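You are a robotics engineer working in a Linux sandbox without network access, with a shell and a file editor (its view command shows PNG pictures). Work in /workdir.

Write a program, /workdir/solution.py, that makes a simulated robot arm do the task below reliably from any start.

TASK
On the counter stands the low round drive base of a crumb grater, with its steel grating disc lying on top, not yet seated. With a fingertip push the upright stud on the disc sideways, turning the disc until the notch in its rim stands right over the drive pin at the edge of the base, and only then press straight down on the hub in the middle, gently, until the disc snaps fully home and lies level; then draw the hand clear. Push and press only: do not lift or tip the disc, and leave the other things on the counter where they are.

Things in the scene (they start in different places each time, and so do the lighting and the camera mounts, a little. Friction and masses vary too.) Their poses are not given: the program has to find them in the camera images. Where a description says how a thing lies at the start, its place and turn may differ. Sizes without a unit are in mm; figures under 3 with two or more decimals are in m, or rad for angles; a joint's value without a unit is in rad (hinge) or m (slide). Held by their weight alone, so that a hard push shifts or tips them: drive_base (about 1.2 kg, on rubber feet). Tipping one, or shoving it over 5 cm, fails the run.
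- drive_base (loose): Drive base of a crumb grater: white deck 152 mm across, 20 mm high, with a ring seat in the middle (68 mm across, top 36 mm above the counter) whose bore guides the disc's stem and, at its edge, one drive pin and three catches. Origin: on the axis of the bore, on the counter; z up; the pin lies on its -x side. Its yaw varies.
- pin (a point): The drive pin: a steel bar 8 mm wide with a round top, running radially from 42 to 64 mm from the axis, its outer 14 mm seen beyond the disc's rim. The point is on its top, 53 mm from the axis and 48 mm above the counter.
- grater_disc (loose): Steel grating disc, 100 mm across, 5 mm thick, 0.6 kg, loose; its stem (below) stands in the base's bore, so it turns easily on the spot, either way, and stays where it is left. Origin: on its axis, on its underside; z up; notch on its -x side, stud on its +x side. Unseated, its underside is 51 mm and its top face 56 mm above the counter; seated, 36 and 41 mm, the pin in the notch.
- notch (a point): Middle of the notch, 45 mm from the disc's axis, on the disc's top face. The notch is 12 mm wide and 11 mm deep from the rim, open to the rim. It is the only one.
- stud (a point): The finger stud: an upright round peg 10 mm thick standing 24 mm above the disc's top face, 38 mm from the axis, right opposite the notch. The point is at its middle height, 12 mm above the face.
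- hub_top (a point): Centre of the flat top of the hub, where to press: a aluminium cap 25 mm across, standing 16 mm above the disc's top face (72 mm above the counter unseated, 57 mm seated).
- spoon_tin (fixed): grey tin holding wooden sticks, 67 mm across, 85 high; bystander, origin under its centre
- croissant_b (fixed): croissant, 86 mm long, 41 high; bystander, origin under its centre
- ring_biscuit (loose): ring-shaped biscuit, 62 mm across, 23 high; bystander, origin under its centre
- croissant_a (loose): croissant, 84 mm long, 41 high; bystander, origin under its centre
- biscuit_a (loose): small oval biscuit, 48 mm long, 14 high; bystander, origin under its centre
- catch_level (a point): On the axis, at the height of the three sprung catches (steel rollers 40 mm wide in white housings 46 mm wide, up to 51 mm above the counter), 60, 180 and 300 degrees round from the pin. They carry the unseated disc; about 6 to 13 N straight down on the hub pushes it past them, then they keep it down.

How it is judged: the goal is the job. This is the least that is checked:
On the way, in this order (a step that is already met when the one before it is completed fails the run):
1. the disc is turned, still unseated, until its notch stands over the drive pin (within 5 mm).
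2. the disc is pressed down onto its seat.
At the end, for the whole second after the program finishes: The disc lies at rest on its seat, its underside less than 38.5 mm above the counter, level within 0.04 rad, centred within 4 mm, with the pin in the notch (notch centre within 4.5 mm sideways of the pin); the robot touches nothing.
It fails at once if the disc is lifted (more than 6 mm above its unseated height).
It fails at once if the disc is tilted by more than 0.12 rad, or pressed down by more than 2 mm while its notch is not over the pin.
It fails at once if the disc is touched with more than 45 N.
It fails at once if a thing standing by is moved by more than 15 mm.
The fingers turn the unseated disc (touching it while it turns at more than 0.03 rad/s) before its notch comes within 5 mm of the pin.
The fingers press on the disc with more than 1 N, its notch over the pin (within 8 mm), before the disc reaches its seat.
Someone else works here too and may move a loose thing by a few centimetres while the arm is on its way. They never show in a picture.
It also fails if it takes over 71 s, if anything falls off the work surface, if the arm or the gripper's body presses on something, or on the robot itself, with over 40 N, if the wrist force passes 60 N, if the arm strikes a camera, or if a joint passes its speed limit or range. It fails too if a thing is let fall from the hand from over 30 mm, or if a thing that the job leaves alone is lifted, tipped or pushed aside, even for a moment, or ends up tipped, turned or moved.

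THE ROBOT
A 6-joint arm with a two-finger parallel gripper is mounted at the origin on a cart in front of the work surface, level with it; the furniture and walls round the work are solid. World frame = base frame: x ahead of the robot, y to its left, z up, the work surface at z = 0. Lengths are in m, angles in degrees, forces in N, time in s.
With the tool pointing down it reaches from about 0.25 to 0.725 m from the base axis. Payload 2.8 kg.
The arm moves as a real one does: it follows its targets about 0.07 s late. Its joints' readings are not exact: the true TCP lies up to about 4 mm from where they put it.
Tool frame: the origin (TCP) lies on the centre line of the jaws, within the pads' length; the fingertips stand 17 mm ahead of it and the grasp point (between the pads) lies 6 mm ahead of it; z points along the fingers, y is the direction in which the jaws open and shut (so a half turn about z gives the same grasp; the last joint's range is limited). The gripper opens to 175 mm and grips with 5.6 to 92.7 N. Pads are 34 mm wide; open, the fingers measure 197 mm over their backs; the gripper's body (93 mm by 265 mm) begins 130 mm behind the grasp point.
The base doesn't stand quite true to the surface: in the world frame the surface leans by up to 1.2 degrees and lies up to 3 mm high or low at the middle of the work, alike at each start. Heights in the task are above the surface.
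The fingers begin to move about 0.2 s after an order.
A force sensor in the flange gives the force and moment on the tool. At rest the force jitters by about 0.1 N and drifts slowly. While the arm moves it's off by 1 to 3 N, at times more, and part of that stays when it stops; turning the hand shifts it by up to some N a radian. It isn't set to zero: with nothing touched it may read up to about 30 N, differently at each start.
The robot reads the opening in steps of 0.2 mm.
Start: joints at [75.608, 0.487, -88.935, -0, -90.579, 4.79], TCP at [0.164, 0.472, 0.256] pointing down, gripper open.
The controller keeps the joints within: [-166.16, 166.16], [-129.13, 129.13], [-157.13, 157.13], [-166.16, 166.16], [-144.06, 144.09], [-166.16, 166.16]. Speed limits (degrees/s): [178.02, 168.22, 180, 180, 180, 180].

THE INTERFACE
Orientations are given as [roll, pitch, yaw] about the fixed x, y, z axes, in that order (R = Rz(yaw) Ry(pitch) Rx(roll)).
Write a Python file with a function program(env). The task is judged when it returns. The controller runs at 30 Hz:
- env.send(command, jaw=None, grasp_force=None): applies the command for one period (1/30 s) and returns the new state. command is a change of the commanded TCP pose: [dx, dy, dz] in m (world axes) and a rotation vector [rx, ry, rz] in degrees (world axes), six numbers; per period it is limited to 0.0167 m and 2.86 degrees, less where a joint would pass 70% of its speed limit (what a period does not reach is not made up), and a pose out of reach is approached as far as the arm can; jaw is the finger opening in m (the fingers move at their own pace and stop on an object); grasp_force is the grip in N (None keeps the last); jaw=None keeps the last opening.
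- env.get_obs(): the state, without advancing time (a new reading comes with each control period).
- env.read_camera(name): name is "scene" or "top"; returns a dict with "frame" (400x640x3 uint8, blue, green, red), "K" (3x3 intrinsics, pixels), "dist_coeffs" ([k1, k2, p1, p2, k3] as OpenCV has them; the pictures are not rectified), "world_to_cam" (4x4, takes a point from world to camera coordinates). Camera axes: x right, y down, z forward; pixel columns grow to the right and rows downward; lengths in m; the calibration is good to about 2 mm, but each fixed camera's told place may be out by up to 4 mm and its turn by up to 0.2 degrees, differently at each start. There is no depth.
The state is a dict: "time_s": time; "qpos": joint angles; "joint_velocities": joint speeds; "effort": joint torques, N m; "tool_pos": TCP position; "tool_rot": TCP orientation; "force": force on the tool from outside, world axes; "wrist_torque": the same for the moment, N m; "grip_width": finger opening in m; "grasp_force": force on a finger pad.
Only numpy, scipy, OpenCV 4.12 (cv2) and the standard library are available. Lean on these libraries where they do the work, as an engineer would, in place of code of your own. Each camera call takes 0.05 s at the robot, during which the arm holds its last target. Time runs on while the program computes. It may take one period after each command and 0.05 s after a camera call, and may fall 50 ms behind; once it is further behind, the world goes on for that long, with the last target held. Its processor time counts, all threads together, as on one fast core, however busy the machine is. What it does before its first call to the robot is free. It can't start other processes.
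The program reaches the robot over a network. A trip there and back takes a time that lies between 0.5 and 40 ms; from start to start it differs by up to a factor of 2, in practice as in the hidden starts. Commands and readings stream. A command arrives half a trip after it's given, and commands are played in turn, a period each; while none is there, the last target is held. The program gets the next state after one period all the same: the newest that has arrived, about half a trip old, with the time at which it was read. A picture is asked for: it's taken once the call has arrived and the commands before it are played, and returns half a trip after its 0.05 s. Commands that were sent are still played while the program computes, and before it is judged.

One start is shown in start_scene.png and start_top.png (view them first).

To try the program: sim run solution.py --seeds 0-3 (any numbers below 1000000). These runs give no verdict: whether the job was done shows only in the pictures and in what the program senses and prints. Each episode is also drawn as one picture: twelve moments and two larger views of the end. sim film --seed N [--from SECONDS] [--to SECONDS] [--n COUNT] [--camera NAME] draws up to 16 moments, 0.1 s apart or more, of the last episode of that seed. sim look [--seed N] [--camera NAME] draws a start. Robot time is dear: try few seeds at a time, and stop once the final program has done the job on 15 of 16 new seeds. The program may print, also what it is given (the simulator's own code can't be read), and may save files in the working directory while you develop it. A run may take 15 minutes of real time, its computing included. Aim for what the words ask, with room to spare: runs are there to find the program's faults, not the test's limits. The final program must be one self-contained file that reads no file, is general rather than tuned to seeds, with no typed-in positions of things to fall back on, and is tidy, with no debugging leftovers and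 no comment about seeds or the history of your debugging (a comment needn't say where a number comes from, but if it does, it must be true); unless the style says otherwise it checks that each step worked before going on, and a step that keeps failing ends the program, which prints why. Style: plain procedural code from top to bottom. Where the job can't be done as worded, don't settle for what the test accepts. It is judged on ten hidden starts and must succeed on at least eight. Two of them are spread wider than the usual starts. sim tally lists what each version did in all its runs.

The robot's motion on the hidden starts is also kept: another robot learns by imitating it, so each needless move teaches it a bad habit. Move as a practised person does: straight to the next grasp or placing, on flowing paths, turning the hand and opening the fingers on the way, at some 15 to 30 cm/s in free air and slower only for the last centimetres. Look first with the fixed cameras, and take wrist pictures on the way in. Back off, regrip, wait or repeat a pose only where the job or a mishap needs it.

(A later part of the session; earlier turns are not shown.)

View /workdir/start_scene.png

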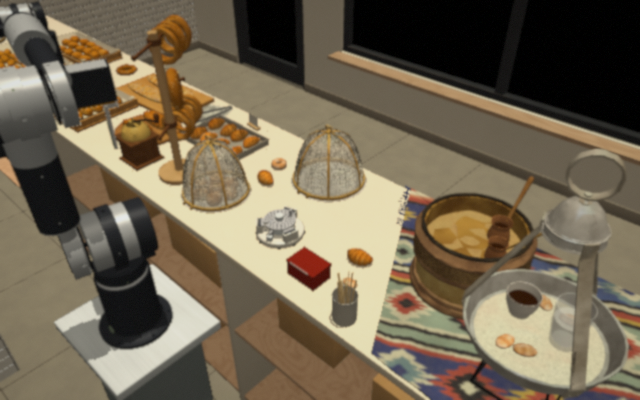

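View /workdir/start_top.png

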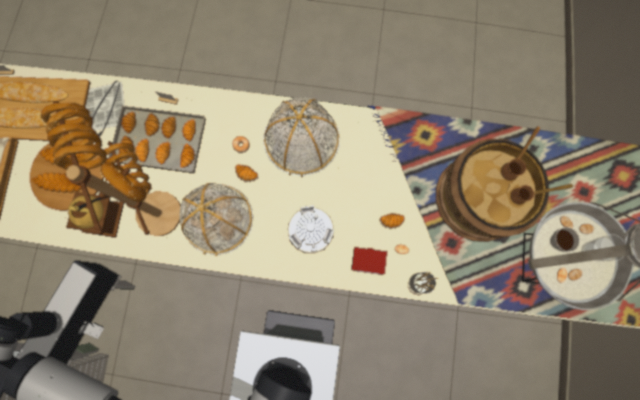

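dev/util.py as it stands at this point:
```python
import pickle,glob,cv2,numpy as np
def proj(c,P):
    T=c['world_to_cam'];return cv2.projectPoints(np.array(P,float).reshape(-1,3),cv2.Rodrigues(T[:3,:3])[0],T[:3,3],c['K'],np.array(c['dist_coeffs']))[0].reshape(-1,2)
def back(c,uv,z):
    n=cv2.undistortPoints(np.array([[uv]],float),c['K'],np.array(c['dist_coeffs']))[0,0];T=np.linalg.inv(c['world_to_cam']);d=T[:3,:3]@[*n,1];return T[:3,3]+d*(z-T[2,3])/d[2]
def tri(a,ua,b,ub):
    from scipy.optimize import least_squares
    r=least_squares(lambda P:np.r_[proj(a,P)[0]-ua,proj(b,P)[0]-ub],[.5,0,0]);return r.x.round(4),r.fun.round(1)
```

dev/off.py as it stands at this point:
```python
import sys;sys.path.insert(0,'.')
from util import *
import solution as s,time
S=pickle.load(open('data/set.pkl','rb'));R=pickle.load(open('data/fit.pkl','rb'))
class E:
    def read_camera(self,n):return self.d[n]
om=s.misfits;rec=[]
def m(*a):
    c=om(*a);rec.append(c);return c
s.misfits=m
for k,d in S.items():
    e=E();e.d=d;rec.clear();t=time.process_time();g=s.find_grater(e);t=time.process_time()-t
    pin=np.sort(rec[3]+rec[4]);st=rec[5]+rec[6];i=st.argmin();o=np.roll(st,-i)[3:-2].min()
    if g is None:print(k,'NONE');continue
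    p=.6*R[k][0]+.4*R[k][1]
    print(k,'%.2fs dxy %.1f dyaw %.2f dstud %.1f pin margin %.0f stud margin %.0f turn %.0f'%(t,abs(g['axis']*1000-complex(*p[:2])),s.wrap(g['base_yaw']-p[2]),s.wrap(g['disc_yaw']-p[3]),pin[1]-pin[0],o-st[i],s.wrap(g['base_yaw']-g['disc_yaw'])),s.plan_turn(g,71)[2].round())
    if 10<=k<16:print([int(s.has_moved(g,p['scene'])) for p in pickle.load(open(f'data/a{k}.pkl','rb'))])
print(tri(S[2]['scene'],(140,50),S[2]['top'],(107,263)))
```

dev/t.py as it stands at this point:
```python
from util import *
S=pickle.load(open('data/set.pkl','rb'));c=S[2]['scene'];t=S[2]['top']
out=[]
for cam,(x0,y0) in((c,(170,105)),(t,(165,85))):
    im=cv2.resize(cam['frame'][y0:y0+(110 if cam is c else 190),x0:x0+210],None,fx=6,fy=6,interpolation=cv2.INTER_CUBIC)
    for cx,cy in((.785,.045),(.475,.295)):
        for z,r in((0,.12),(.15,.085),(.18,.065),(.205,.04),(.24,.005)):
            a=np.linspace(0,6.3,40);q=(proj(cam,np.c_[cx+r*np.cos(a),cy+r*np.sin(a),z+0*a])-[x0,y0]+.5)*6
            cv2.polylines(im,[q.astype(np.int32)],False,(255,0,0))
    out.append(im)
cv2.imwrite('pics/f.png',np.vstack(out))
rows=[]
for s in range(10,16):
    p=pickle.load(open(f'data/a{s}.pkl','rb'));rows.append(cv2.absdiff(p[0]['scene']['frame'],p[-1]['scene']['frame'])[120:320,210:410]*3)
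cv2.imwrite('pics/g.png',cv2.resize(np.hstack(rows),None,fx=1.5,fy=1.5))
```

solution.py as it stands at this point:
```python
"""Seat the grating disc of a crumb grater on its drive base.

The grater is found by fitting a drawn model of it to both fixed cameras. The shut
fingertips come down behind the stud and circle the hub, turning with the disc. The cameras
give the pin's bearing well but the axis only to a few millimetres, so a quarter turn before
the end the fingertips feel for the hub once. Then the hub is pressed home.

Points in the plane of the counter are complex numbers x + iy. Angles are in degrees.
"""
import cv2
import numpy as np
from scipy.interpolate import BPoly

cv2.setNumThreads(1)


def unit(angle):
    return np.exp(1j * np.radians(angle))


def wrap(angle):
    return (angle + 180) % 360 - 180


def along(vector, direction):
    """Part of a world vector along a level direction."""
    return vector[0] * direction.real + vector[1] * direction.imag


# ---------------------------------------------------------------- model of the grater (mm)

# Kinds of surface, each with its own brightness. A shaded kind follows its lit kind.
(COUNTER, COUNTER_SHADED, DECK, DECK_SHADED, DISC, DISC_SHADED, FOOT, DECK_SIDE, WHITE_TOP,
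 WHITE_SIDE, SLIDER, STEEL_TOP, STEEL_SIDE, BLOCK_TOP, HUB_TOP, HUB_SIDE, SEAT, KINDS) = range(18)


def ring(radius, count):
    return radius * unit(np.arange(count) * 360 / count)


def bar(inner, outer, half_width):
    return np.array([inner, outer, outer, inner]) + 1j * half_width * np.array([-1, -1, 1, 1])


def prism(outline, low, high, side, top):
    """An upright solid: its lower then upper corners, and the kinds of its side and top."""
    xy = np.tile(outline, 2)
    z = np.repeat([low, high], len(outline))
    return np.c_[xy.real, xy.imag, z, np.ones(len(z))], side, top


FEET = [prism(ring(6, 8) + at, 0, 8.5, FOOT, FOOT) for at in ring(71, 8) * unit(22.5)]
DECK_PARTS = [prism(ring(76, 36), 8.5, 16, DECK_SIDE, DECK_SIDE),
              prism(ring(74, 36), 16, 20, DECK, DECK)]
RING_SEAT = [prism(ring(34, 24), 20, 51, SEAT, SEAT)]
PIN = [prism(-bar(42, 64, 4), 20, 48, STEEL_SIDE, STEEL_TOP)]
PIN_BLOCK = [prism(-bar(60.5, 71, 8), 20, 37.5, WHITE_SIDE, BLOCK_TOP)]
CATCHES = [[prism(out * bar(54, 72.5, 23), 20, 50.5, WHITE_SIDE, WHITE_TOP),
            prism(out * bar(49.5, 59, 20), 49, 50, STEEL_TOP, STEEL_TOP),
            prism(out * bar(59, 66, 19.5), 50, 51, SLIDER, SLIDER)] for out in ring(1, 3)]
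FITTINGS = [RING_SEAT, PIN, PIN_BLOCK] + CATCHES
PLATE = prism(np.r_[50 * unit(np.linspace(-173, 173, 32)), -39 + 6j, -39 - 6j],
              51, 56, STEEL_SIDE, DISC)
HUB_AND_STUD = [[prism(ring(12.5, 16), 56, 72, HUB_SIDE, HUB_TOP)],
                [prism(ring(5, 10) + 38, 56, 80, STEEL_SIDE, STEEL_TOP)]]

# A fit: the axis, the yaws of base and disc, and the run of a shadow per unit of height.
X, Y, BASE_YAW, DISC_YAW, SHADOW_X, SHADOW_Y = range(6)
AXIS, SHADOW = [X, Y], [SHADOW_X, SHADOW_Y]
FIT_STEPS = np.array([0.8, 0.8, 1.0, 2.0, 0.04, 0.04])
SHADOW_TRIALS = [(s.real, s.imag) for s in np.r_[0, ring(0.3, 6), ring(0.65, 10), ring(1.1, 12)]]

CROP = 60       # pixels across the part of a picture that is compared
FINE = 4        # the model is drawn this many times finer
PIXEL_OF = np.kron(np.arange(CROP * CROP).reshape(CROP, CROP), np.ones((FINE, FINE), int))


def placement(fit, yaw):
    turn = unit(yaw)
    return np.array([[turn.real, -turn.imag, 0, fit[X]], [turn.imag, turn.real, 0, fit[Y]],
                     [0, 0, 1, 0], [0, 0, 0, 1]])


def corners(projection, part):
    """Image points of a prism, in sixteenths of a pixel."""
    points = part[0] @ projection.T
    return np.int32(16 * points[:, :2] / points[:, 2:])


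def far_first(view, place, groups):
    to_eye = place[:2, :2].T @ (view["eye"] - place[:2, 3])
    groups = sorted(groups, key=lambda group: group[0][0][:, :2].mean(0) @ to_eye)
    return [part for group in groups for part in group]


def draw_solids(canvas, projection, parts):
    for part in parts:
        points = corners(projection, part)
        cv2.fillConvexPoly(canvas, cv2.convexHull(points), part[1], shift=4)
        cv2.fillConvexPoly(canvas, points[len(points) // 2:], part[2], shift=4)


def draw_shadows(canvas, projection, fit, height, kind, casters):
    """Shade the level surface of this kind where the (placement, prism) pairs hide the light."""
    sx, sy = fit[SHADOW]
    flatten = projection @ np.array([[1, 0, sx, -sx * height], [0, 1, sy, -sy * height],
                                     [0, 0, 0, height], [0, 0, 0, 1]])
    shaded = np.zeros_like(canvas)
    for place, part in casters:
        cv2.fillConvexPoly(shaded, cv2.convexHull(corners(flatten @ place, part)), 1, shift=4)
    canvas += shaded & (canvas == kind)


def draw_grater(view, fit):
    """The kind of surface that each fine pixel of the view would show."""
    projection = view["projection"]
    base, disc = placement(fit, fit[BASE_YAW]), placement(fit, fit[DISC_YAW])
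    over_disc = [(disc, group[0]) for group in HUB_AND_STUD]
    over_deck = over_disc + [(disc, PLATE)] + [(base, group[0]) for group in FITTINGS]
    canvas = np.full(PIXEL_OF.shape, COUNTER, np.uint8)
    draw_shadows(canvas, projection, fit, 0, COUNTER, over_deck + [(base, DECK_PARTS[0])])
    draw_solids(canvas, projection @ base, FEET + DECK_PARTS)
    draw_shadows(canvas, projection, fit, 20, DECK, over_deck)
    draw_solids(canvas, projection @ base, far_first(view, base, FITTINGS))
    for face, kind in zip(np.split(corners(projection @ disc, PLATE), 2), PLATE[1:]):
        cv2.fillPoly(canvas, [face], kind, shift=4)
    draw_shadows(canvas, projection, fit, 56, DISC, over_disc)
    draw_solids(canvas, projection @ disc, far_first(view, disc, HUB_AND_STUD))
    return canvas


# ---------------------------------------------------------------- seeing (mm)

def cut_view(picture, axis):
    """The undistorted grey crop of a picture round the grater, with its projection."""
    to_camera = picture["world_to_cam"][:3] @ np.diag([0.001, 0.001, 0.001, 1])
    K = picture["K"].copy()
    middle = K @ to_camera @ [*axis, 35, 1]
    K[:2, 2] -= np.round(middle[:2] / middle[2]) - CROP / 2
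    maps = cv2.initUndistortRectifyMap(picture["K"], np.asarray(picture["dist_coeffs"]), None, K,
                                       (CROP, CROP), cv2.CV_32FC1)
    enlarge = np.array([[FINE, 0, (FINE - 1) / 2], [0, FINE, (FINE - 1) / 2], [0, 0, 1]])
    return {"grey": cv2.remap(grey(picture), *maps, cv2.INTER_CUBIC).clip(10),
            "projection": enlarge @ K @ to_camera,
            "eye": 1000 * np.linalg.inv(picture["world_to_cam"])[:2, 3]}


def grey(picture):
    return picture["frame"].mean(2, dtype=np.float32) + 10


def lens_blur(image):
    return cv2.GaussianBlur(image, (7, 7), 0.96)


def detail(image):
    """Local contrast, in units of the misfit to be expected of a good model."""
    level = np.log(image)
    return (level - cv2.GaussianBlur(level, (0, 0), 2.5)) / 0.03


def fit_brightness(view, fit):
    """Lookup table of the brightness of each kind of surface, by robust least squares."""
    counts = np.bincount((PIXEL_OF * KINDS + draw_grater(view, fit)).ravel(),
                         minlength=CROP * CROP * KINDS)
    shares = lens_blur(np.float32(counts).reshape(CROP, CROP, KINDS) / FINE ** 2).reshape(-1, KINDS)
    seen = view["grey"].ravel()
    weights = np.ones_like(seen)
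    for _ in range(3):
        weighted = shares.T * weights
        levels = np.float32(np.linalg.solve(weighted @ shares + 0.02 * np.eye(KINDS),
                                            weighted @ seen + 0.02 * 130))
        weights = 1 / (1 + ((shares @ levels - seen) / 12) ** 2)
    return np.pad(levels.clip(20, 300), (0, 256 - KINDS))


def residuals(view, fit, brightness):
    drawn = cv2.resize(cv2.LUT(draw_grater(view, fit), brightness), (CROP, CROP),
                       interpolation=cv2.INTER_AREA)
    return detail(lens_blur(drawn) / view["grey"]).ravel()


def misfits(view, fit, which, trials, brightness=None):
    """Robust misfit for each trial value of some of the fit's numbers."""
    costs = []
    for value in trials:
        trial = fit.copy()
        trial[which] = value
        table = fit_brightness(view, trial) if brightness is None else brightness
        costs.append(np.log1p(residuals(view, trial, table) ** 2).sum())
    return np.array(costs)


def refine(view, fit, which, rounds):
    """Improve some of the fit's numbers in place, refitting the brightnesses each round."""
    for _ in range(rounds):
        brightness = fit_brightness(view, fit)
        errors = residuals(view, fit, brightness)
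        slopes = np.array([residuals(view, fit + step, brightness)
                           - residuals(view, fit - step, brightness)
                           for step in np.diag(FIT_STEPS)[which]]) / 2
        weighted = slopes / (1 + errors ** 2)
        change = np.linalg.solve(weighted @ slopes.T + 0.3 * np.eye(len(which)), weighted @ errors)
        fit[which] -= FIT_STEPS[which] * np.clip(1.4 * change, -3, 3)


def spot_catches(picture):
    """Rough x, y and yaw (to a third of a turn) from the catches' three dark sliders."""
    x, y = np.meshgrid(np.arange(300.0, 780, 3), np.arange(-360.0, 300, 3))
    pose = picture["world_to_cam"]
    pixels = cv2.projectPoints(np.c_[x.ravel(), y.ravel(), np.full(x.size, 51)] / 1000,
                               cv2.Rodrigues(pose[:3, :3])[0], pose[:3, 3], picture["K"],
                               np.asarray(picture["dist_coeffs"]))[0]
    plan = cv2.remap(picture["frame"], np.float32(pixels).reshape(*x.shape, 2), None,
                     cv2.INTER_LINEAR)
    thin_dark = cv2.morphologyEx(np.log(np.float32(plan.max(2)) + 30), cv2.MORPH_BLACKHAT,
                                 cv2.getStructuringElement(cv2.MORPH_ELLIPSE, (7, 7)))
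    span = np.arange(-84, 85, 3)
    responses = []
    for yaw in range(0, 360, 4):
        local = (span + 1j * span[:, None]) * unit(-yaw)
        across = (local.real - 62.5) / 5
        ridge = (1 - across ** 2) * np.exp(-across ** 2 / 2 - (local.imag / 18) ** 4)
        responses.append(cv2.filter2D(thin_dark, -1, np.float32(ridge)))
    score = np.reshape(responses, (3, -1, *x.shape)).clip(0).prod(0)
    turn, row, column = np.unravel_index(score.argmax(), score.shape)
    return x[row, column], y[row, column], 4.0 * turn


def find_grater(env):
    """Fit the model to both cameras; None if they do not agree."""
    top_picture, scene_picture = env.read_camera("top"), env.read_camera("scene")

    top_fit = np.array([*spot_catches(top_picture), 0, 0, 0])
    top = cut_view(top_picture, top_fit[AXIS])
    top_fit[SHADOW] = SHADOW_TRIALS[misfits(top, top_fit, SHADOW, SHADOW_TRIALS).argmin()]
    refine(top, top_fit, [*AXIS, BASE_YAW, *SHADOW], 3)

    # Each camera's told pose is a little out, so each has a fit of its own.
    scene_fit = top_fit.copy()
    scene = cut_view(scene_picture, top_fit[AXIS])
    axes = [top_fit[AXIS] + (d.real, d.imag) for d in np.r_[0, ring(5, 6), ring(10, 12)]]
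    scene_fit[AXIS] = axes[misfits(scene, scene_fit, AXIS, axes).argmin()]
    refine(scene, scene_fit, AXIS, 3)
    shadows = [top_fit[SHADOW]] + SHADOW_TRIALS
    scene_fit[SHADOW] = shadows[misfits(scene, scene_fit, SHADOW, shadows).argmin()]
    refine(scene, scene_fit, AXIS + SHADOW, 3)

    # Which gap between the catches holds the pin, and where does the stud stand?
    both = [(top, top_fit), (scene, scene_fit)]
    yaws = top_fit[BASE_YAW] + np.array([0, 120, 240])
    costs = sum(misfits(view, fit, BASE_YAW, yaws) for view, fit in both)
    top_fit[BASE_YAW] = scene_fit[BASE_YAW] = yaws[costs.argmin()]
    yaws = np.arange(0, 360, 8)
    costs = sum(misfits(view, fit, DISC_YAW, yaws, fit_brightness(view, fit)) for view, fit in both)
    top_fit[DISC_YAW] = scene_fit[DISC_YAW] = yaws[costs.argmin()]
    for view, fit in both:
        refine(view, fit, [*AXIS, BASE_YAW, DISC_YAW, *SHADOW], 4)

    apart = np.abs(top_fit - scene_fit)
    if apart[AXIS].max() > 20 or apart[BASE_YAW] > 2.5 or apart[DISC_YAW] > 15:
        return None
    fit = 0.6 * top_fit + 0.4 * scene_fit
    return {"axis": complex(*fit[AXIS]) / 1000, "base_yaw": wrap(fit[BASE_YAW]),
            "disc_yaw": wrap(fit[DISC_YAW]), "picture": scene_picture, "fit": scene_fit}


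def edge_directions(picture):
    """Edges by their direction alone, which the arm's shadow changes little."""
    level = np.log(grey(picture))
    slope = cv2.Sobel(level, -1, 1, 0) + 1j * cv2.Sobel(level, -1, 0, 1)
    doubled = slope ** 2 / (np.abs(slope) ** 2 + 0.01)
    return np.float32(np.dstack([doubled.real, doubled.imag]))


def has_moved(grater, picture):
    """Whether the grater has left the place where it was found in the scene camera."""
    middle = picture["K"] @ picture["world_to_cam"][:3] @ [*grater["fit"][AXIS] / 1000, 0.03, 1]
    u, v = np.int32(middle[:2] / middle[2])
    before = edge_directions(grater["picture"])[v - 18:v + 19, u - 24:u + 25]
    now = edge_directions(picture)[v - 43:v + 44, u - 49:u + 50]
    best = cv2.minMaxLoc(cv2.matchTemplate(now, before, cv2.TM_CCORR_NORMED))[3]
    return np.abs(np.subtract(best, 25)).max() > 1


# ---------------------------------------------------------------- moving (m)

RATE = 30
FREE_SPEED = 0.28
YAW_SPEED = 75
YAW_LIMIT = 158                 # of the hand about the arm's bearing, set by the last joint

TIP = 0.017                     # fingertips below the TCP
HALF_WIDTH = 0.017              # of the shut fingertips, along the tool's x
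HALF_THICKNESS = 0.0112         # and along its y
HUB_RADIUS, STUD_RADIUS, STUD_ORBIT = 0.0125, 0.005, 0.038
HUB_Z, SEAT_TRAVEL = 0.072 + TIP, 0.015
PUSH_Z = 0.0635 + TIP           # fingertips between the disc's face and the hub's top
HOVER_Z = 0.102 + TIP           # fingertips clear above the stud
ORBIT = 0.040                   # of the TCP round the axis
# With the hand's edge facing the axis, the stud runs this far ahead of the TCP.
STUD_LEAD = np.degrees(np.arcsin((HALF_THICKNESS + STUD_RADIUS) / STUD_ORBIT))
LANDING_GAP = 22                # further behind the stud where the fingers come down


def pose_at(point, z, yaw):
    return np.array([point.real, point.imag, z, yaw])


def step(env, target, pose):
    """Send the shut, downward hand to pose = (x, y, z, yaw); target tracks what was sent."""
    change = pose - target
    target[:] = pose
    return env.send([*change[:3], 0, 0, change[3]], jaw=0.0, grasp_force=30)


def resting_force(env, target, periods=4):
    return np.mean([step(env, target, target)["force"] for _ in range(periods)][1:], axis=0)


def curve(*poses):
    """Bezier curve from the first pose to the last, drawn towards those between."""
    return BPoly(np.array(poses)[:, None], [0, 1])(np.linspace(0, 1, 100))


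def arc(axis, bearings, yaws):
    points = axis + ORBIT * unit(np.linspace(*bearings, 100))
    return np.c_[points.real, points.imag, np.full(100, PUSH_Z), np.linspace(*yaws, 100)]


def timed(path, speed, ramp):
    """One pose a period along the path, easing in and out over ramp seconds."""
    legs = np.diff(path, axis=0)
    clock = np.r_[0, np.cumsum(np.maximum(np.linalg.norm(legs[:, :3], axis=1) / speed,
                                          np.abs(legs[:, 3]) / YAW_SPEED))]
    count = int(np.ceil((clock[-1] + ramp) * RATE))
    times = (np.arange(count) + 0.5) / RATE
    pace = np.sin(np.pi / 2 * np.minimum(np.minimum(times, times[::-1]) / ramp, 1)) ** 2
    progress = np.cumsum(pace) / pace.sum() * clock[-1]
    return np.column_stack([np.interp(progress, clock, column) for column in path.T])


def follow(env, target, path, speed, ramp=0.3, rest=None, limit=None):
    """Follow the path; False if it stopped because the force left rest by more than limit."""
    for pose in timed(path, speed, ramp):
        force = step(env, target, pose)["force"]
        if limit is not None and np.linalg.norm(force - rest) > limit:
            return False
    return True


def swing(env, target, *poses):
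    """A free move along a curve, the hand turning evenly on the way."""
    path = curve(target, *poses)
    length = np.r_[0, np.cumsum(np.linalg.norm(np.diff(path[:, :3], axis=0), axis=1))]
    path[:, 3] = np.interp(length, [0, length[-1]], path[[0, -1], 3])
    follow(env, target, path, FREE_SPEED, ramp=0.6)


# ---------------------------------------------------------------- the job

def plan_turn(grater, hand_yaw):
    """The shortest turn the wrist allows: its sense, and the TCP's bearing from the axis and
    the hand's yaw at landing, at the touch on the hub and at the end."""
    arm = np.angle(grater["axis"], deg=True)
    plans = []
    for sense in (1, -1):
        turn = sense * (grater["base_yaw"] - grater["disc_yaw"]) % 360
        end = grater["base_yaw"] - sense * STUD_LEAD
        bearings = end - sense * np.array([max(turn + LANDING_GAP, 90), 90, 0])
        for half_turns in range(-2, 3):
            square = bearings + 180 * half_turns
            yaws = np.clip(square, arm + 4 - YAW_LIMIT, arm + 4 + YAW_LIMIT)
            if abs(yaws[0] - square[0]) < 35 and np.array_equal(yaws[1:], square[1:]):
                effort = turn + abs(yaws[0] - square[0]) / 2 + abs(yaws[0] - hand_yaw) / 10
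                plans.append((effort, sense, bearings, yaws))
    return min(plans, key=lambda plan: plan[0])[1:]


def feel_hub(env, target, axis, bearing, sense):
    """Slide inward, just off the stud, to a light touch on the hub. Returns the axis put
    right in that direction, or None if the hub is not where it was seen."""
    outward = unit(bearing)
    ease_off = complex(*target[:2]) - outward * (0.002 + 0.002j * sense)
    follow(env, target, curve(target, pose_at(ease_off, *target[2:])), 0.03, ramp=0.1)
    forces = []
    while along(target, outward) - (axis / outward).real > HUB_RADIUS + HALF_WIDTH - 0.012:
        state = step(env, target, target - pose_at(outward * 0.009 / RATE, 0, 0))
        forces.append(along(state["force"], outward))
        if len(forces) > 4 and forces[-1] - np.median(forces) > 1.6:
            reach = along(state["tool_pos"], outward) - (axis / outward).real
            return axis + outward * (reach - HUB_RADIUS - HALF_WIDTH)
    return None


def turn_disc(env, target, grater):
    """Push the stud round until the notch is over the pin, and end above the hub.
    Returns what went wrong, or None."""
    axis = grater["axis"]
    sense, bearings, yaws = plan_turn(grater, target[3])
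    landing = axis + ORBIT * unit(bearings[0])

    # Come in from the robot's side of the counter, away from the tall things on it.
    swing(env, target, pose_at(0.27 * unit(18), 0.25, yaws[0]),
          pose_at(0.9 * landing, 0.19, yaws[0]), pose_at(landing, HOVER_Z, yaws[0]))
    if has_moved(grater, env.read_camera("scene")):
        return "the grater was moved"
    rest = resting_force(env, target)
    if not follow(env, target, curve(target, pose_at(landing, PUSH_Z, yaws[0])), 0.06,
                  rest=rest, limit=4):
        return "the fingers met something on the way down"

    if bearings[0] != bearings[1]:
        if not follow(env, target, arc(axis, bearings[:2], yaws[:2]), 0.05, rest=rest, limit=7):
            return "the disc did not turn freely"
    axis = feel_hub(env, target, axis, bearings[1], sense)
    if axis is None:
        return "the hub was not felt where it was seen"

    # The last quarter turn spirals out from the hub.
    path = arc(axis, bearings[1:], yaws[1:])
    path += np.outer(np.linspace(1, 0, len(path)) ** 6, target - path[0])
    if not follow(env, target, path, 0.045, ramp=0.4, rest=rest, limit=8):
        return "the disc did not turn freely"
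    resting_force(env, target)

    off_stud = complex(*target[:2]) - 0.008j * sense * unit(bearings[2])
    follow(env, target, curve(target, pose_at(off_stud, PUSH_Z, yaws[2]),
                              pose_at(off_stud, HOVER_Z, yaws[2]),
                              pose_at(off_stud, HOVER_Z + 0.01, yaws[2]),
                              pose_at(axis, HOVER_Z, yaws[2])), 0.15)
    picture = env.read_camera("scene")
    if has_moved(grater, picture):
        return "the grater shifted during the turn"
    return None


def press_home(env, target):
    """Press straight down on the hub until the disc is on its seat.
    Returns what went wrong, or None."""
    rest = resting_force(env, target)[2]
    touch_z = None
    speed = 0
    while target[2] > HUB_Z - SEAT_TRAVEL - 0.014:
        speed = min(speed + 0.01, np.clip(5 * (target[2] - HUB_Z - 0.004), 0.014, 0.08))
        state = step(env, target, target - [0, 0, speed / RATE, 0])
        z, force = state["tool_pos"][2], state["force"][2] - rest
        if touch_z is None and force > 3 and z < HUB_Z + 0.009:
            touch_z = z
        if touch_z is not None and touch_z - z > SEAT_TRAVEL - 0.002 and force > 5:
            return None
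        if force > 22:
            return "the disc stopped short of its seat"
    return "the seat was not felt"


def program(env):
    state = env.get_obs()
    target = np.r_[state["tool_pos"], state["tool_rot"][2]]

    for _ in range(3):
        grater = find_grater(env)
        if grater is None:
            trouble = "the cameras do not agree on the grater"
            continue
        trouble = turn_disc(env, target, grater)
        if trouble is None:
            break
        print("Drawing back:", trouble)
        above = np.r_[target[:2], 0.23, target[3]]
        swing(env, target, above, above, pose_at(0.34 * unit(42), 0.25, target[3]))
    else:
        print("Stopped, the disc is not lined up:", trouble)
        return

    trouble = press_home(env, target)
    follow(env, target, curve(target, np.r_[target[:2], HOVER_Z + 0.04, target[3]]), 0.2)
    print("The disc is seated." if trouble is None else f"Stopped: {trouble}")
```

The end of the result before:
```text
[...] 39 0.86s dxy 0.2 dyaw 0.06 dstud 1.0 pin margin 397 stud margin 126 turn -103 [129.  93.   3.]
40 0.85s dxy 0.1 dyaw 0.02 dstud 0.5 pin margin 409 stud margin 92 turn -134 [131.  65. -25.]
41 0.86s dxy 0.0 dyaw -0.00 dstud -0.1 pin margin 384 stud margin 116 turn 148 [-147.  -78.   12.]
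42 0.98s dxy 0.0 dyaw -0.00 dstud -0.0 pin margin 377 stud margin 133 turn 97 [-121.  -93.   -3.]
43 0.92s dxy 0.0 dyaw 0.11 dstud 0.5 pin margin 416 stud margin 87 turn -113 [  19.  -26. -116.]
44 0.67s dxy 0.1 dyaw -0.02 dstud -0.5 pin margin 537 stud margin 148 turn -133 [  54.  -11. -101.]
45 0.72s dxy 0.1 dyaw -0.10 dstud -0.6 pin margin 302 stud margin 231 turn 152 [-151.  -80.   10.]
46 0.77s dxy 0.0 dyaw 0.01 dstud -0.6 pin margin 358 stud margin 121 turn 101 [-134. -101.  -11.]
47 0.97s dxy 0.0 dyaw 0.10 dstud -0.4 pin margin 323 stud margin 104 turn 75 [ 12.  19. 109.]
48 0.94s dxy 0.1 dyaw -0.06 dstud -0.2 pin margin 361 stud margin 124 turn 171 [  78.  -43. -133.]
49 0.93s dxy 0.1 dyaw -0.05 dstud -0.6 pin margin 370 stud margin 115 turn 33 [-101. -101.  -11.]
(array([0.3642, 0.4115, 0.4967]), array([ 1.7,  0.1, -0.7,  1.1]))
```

```bash
cd /workdir; python3 - <<'E'
s=open('solution.py').read()
s=s.replace('''"""Rough x, y and yaw (to a third of a turn) from the catches' three dark sliders."""''','''"""A few rough fits: the places that look most like the catches' three dark sliders."""''')
s=s.replace('''    turn, row, column = np.unravel_index(score.argmax(), score.shape)
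    return x[row, column], y[row, column], 4.0 * turn
''','''    fits = []
    for _ in range(8):
        turn, row, column = np.unravel_index(score.argmax(), score.shape)
        fits.append(np.array([x[row, column], y[row, column], 4 * turn, 0, 0, 0]))
        score[:, np.hypot(x - x[row, column], y - y[row, column]) < 60] = 0
    return fits
''')
s=s.replace('''def refine(''','''def explained(view, fit):
    """Share of the detail on the grater that the model accounts for."""
    on_grater = draw_grater(view, fit)[::FINE, ::FINE].ravel() > COUNTER_SHADED
    left = residuals(view, fit, fit_brightness(view, fit))[on_grater]
    whole = detail(view["grey"]).ravel()[on_grater]
    return 1 - np.log1p(left ** 2).sum() / np.log1p(whole ** 2).sum()


def refine(''')
s=s.replace('''    top_fit = np.array([*spot_catches(top_picture), 0, 0, 0])
''','''    top_fit = max(spot_catches(top_picture),
                  key=lambda fit: explained(cut_view(top_picture, fit[AXIS]), fit))
''')
s=s.replace('''        return None
    fit = 0.6''','''        return None
    if min(explained(view, fit) for view, fit in both) < 0.2:
        return None
    fit = 0.6''')
open('solution.py','w').write(s)
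s=open('dev/off.py').read()
s=s.replace("s.misfits=m\n","s.misfits=m\noe=s.explained;ex=[]\ndef e2(*a):\n    c=oe(*a);ex.append(round(float(c),2));return c\ns.explained=e2\n").replace("s.plan_turn(g,71)[2].round())","np.argmax(ex[-10:-2]),sorted(ex[-10:-2])[-2:],ex[-2:])")
open('dev/off.py','w').write(s)
E
OMP_NUM_THREADS=1 OPENBLAS_NUM_THREADS=1 python3 dev/off.py | awk '{print $1,$2,$4,$6,$8,$17,$18,$19,$20,$21}'
cat > dev/tail.py <<'E'

import pickle as _pk, time as _tm, sys as _sys
_program=program; _find=find_grater; _L=dict(log=[],pics=[],g=[])
def find_grater(env):
    g=_find(env);_L['g'].append(g)
    if g:print('found',np.round(g['axis'],4),round(g['base_yaw'],1),round(g['disc_yaw'],1))
    return g
class _E:
    def __init__(s,e):s.e=e;o=e.get_obs();s.t=np.r_[o['tool_pos'],o['tool_rot'][2]]
    def get_obs(s):return s.e.get_obs()
    def read_camera(s,n):
        p=s.e.read_camera(n);_L['pics'].append((n,len(_L['log']),p));return p
    def send(s,c,**k):
        o=s.e.send(c,**k);s.t=s.t+np.array(c)[[0,1,2,5]];f=_sys._getframe(1)
        while f.f_code.co_name in('step','follow','swing','resting_force'):f=f.f_back
        _L['log'].append((f.f_code.co_name[:4]+str(f.f_lineno),s.t,o));return o
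def program(env):
    e=_E(env)
    try:_program(e)
    finally:
        n='/workdir/data/r_%d.pkl'%_tm.time_ns();print(n);_pk.dump(_L,open(n,'wb'))
E
cat > dev/nopress.py <<'E'

_press=press_home
def press_home(env,target):
    home=target.copy();above=np.r_[target[:2],.23,target[3]]
    swing(env,target,above,pose_at(.34*unit(42),.25,target[3]))
    g=find_grater(env);g0=_L['g'][0]
    print('MEASURED notch error',round(wrap(g['disc_yaw']-g['base_yaw']),2),'base moved',np.round((g['axis']-g0['axis'])*1000,1))
    swing(env,target,above,home)
    return _press(env,target)
E
cat > dev/run.sh <<'E'
cd /workdir; cat solution.py dev/tail.py $2 > dev/logged.py; sim run dev/logged.py --seeds $1 > o.txt
awk '/^seed [0-9]+:/{s=$2+0} /data\/r_/{system("mv "$1" data/r"s".pkl")}' o.txt; grep -v -e 'data/r_' -e printed: o.txt
E
cat > dev/plot.py <<'E'
from util import *
import sys
ims=[]
for s in sys.argv[1:]:
    L=pickle.load(open(f'data/r{s}.pkl','rb'))['log'];L=[l for l in L if l[1][2]<.13]
    i0=next(i for i,l in enumerate(L) if l[1][2]<.1185)
    F=np.array([l[2]['force'] for l in L]);F-=F[i0-4:i0-1].mean(0);T=np.array([l[1] for l in L]);P=np.array([l[2]['tool_pos'] for l in L])
    u=np.exp(-1j*np.radians(T[:,3]));f=(F[:,0]+1j*F[:,1])*u;e=((P-T[:,:3])@[1,1j,0])*u*1000
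    im=np.full((440,1900,3),255,np.uint8)
    for g in range(-6,16):cv2.line(im,(0,310-20*g),(9999,310-20*g),(225,)*3 if g%5 else (130,)*3)
    for a,c in((f.real,(0,0,255)),(f.imag,(0,160,0)),(F[:,2],(255,0,0)),(e.imag,(255,0,255)),((P[:,2]-.074)*333,(0,0,0))):
        cv2.polylines(im,[np.c_[4.5*np.arange(len(a)),310-20*a].astype(np.int32)],False,c)
    for i,l in enumerate(L):
        if l[0]!=L[i-1][0]:cv2.line(im,(int(4.5*i),0),(int(4.5*i),440),(180,)*3);cv2.putText(im,l[0][:4],(int(4.5*i),12),0,.4,(0,0,0))
    cv2.putText(im,s,(1820,40),0,1,(0,0,0));ims.append(im)
cv2.imwrite('pics/g.png',np.vstack(ims))
E
bash dev/run.sh 0-3 dev/nopress.py; python3 dev/plot.py 0 1 2 3
```

View /workdir/pics/g.png

```text
2 0.91s 0.1 -0.17 0.3 0 [0.0, 0.28] [0.64, 0.56]
1 0.76s 0.2 -0.04 -0.3 0 [0.01, 0.36] [0.68, 0.69]
0 0.82s 0.1 -0.06 0.4 0 [0.01, 0.26] [0.68, 0.65]
3 0.76s 0.0 -0.15 0.0 0 [0.02, 0.48] [0.58, 0.65]
10 0.75s 0.1 -0.11 -0.5 1 [-0.02, 0.5] [0.7, 0.68]
[0, 0, 0, 0, 0,     
11 1.04s 0.0 0.07 -0.4 0 [0.01, 0.15] [0.63, 0.5]
[0, 0, 0, 0, 0,     
12 1.02s 0.4 0.05 -0.4 0 [0.01, 0.39] [0.65, 0.64]
[0, 0, 0, 0, 0,     
13 0.98s 0.0 -0.02 0.1 0 [-0.05, 0.56] [0.67, 0.71]
[0, 0, 0, 0, 0,     
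14 0.99s 0.1 0.14 2.4 0 [-0.07, 0.52] [0.63, 0.67]
[0, 0, 0, 0, 0,     
15 1.17s 0.1 -0.08 -0.4 0 [-0.05, 0.35] [0.6, 0.62]
[0, 0, 0, 0, 0,     
16 0.86s 0.2 0.27 0.1 0 [-0.06, 0.37] [0.66, 0.64]
17 0.78s 0.1 -0.12 -0.3 0 [-0.05, 0.45] [0.68, 0.64]
18 0.89s 0.1 -0.13 0.0 0 [-0.0, 0.47] [0.66, 0.68]
19 0.81s 0.1 0.06 -0.4 0 [0.0, 0.51] [0.61, 0.6]
20 0.83s 0.3 -0.14 -0.2 0 [-0.03, 0.13] [0.59, 0.38]
21 0.80s 0.5 -0.11 -0.2 0 [-0.06, 0.3] [0.68, 0.56]
22 0.80s 0.2 -0.21 -0.1 0 [0.0, 0.4] [0.61, 0.64]
23 0.85s 0.1 0.12 0.2 0 [-0.03, 0.14] [0.57, 0.49]
24 1.02s 0.3 0.04 0.9 0 [-0.06, 0.44] [0.58, 0.59]
25 1.09s 0.1 0.12 0.2 0 [0.03, 0.14] [0.56, 0.54]
26 0.98s 0.3 -0.16 -4.7 0 [0.01, 0.52] [0.64, 0.57]
27 0.87s 0.0 0.01 -0.2 0 [-0.01, 0.34] [0.65, 0.61]
28 0.75s 0.1 0.02 0.0 0 [0.04, 0.32] [0.68, 0.64]
29 0.78s 0.3 0.07 -0.6 0 [-0.03, 0.5] [0.61, 0.68]
30 0.75s 0.2 0.03 1.1 0 [0.01, 0.2] [0.64, 0.48]
31 0.79s 0.3 -0.08 -0.3 0 [0.02, 0.39] [0.66, 0.57]
32 0.76s 0.2 0.09 0.1 0 [0.01, 0.46] [0.64, 0.7]
33 0.77s 0.0 0.01 0.1 0 [-0.03, 0.32] [0.58, 0.56]
34 0.76s 0.1 -0.02 0.0 0 [-0.16, 0.48] [0.67, 0.65]
35 0.74s 0.0 0.02 -0.8 0 [0.0, 0.51] [0.65, 0.6]
36 0.76s 0.2 -0.03 0.1 0 [0.02, 0.46] [0.65, 0.65]
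37 0.80s 0.1 -0.02 -0.4 0 [-0.02, 0.52] [0.65, 0.67]
38 0.77s 0.1 -0.09 -1.2 0 [-0.03, 0.49] [0.64, 0.58]
39 0.81s 0.2 0.06 1.0 0 [-0.01, 0.37] [0.62, 0.67]
40 0.78s 0.1 0.02 0.5 0 [-0.0, 0.46] [0.67, 0.6]
41 0.82s 0.0 -0.00 -0.1 0 [-0.01, 0.59] [0.66, 0.68]
42 0.80s 0.0 -0.00 -0.0 0 [-0.02, 0.42] [0.68, 0.6]
43 0.82s 0.0 0.11 0.5 0 [-0.01, 0.53] [0.65, 0.63]
44 0.79s 0.1 -0.02 -0.5 0 [-0.02, 0.14] [0.58, 0.54]
45 0.78s 0.1 -0.10 -0.6 0 [-0.04, 0.26] [0.62, 0.48]
46 0.82s 0.0 0.01 -0.6 0 [-0.01, 0.45] [0.6, 0.68]
47 0.71s 0.0 0.10 -0.4 0 [-0.07, 0.44] [0.63, 0.62]
48 0.75s 0.1 -0.06 -0.2 0 [0.0, 0.25] [0.66, 0.62]
49 0.78s 0.1 -0.05 -0.6 0 [0.0, 0.57] [0.63, 0.65]
(array([0.3642, 0.4115, array([ 0.1, 1.1]))     
seed 0: ran (28.27 s, 1.73 s of it while the program computed)
  peaks (forces smoothed over 0.04 s; joint_speed as a share of its limit): {'wrist_N': 5.49, 'joint_speed': 0.41}
    found (0.5983-0.0465j) -55.4 -169.8
    Drawing back: the disc did not turn freely
    found (0.5984-0.0465j) -55.4 -147.4
    Drawing back: the disc did not turn freely
    found (0.5984-0.0465j) -55.4 -130.5
    Drawing back: the disc did not turn freely
    Stopped, the disc is not lined up: the disc did not turn freely
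seed 1: ran (29.24 s, 1.72 s of it while the program computed)
  peaks (forces smoothed over 0.04 s; joint_speed as a share of its limit): {'wrist_N': 17.02, 'joint_speed': 0.42}
    found (0.5525-0.012j) 51.2 -154.7
    Drawing back: the disc did not turn freely
    found (0.5526-0.0119j) 51.1 141.0
    found (0.5526-0.0119j) 51.2 50.0
    MEASURED notch error -1.18 base moved (0.1+0.1j)
    The disc is seated.
seed 2: ran (18.48 s, 1.19 s of it while the program computed)
  peaks (forces smoothed over 0.04 s; joint_speed as a share of its limit): {'wrist_N': 18.32, 'joint_speed': 0.35}
    found (0.5115-0.0228j) -46.9 3.7
    found (0.5116-0.0228j) -46.9 -46.8
    MEASURED notch error 0.17 base moved (0.1+0j)
    The disc is seated.
seed 3: ran (26.26 s, 1.57 s of it while the program computed)
  peaks (forces smoothed over 0.04 s; joint_speed as a share of its limit): {'wrist_N': 16.12, 'joint_speed': 0.41}
    found (0.5458-0.007j) 9.4 88.4
    Drawing back: the disc did not turn freely
    found (0.5458-0.0069j) 9.3 89.9
    found (0.5459-0.0069j) 9.4 11.6
    MEASURED notch error 2.19 base moved (0.1+0.1j)
    The disc is seated.
seed 0 drawn, picture: /workdir/pics/film_16_0.png
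seed 1 drawn, picture: /workdir/pics/film_16_1.png
seed 2 drawn, picture: /workdir/pics/film_16_2.png
seed 3 drawn, picture: /workdir/pics/film_16_3.png
4 run
```

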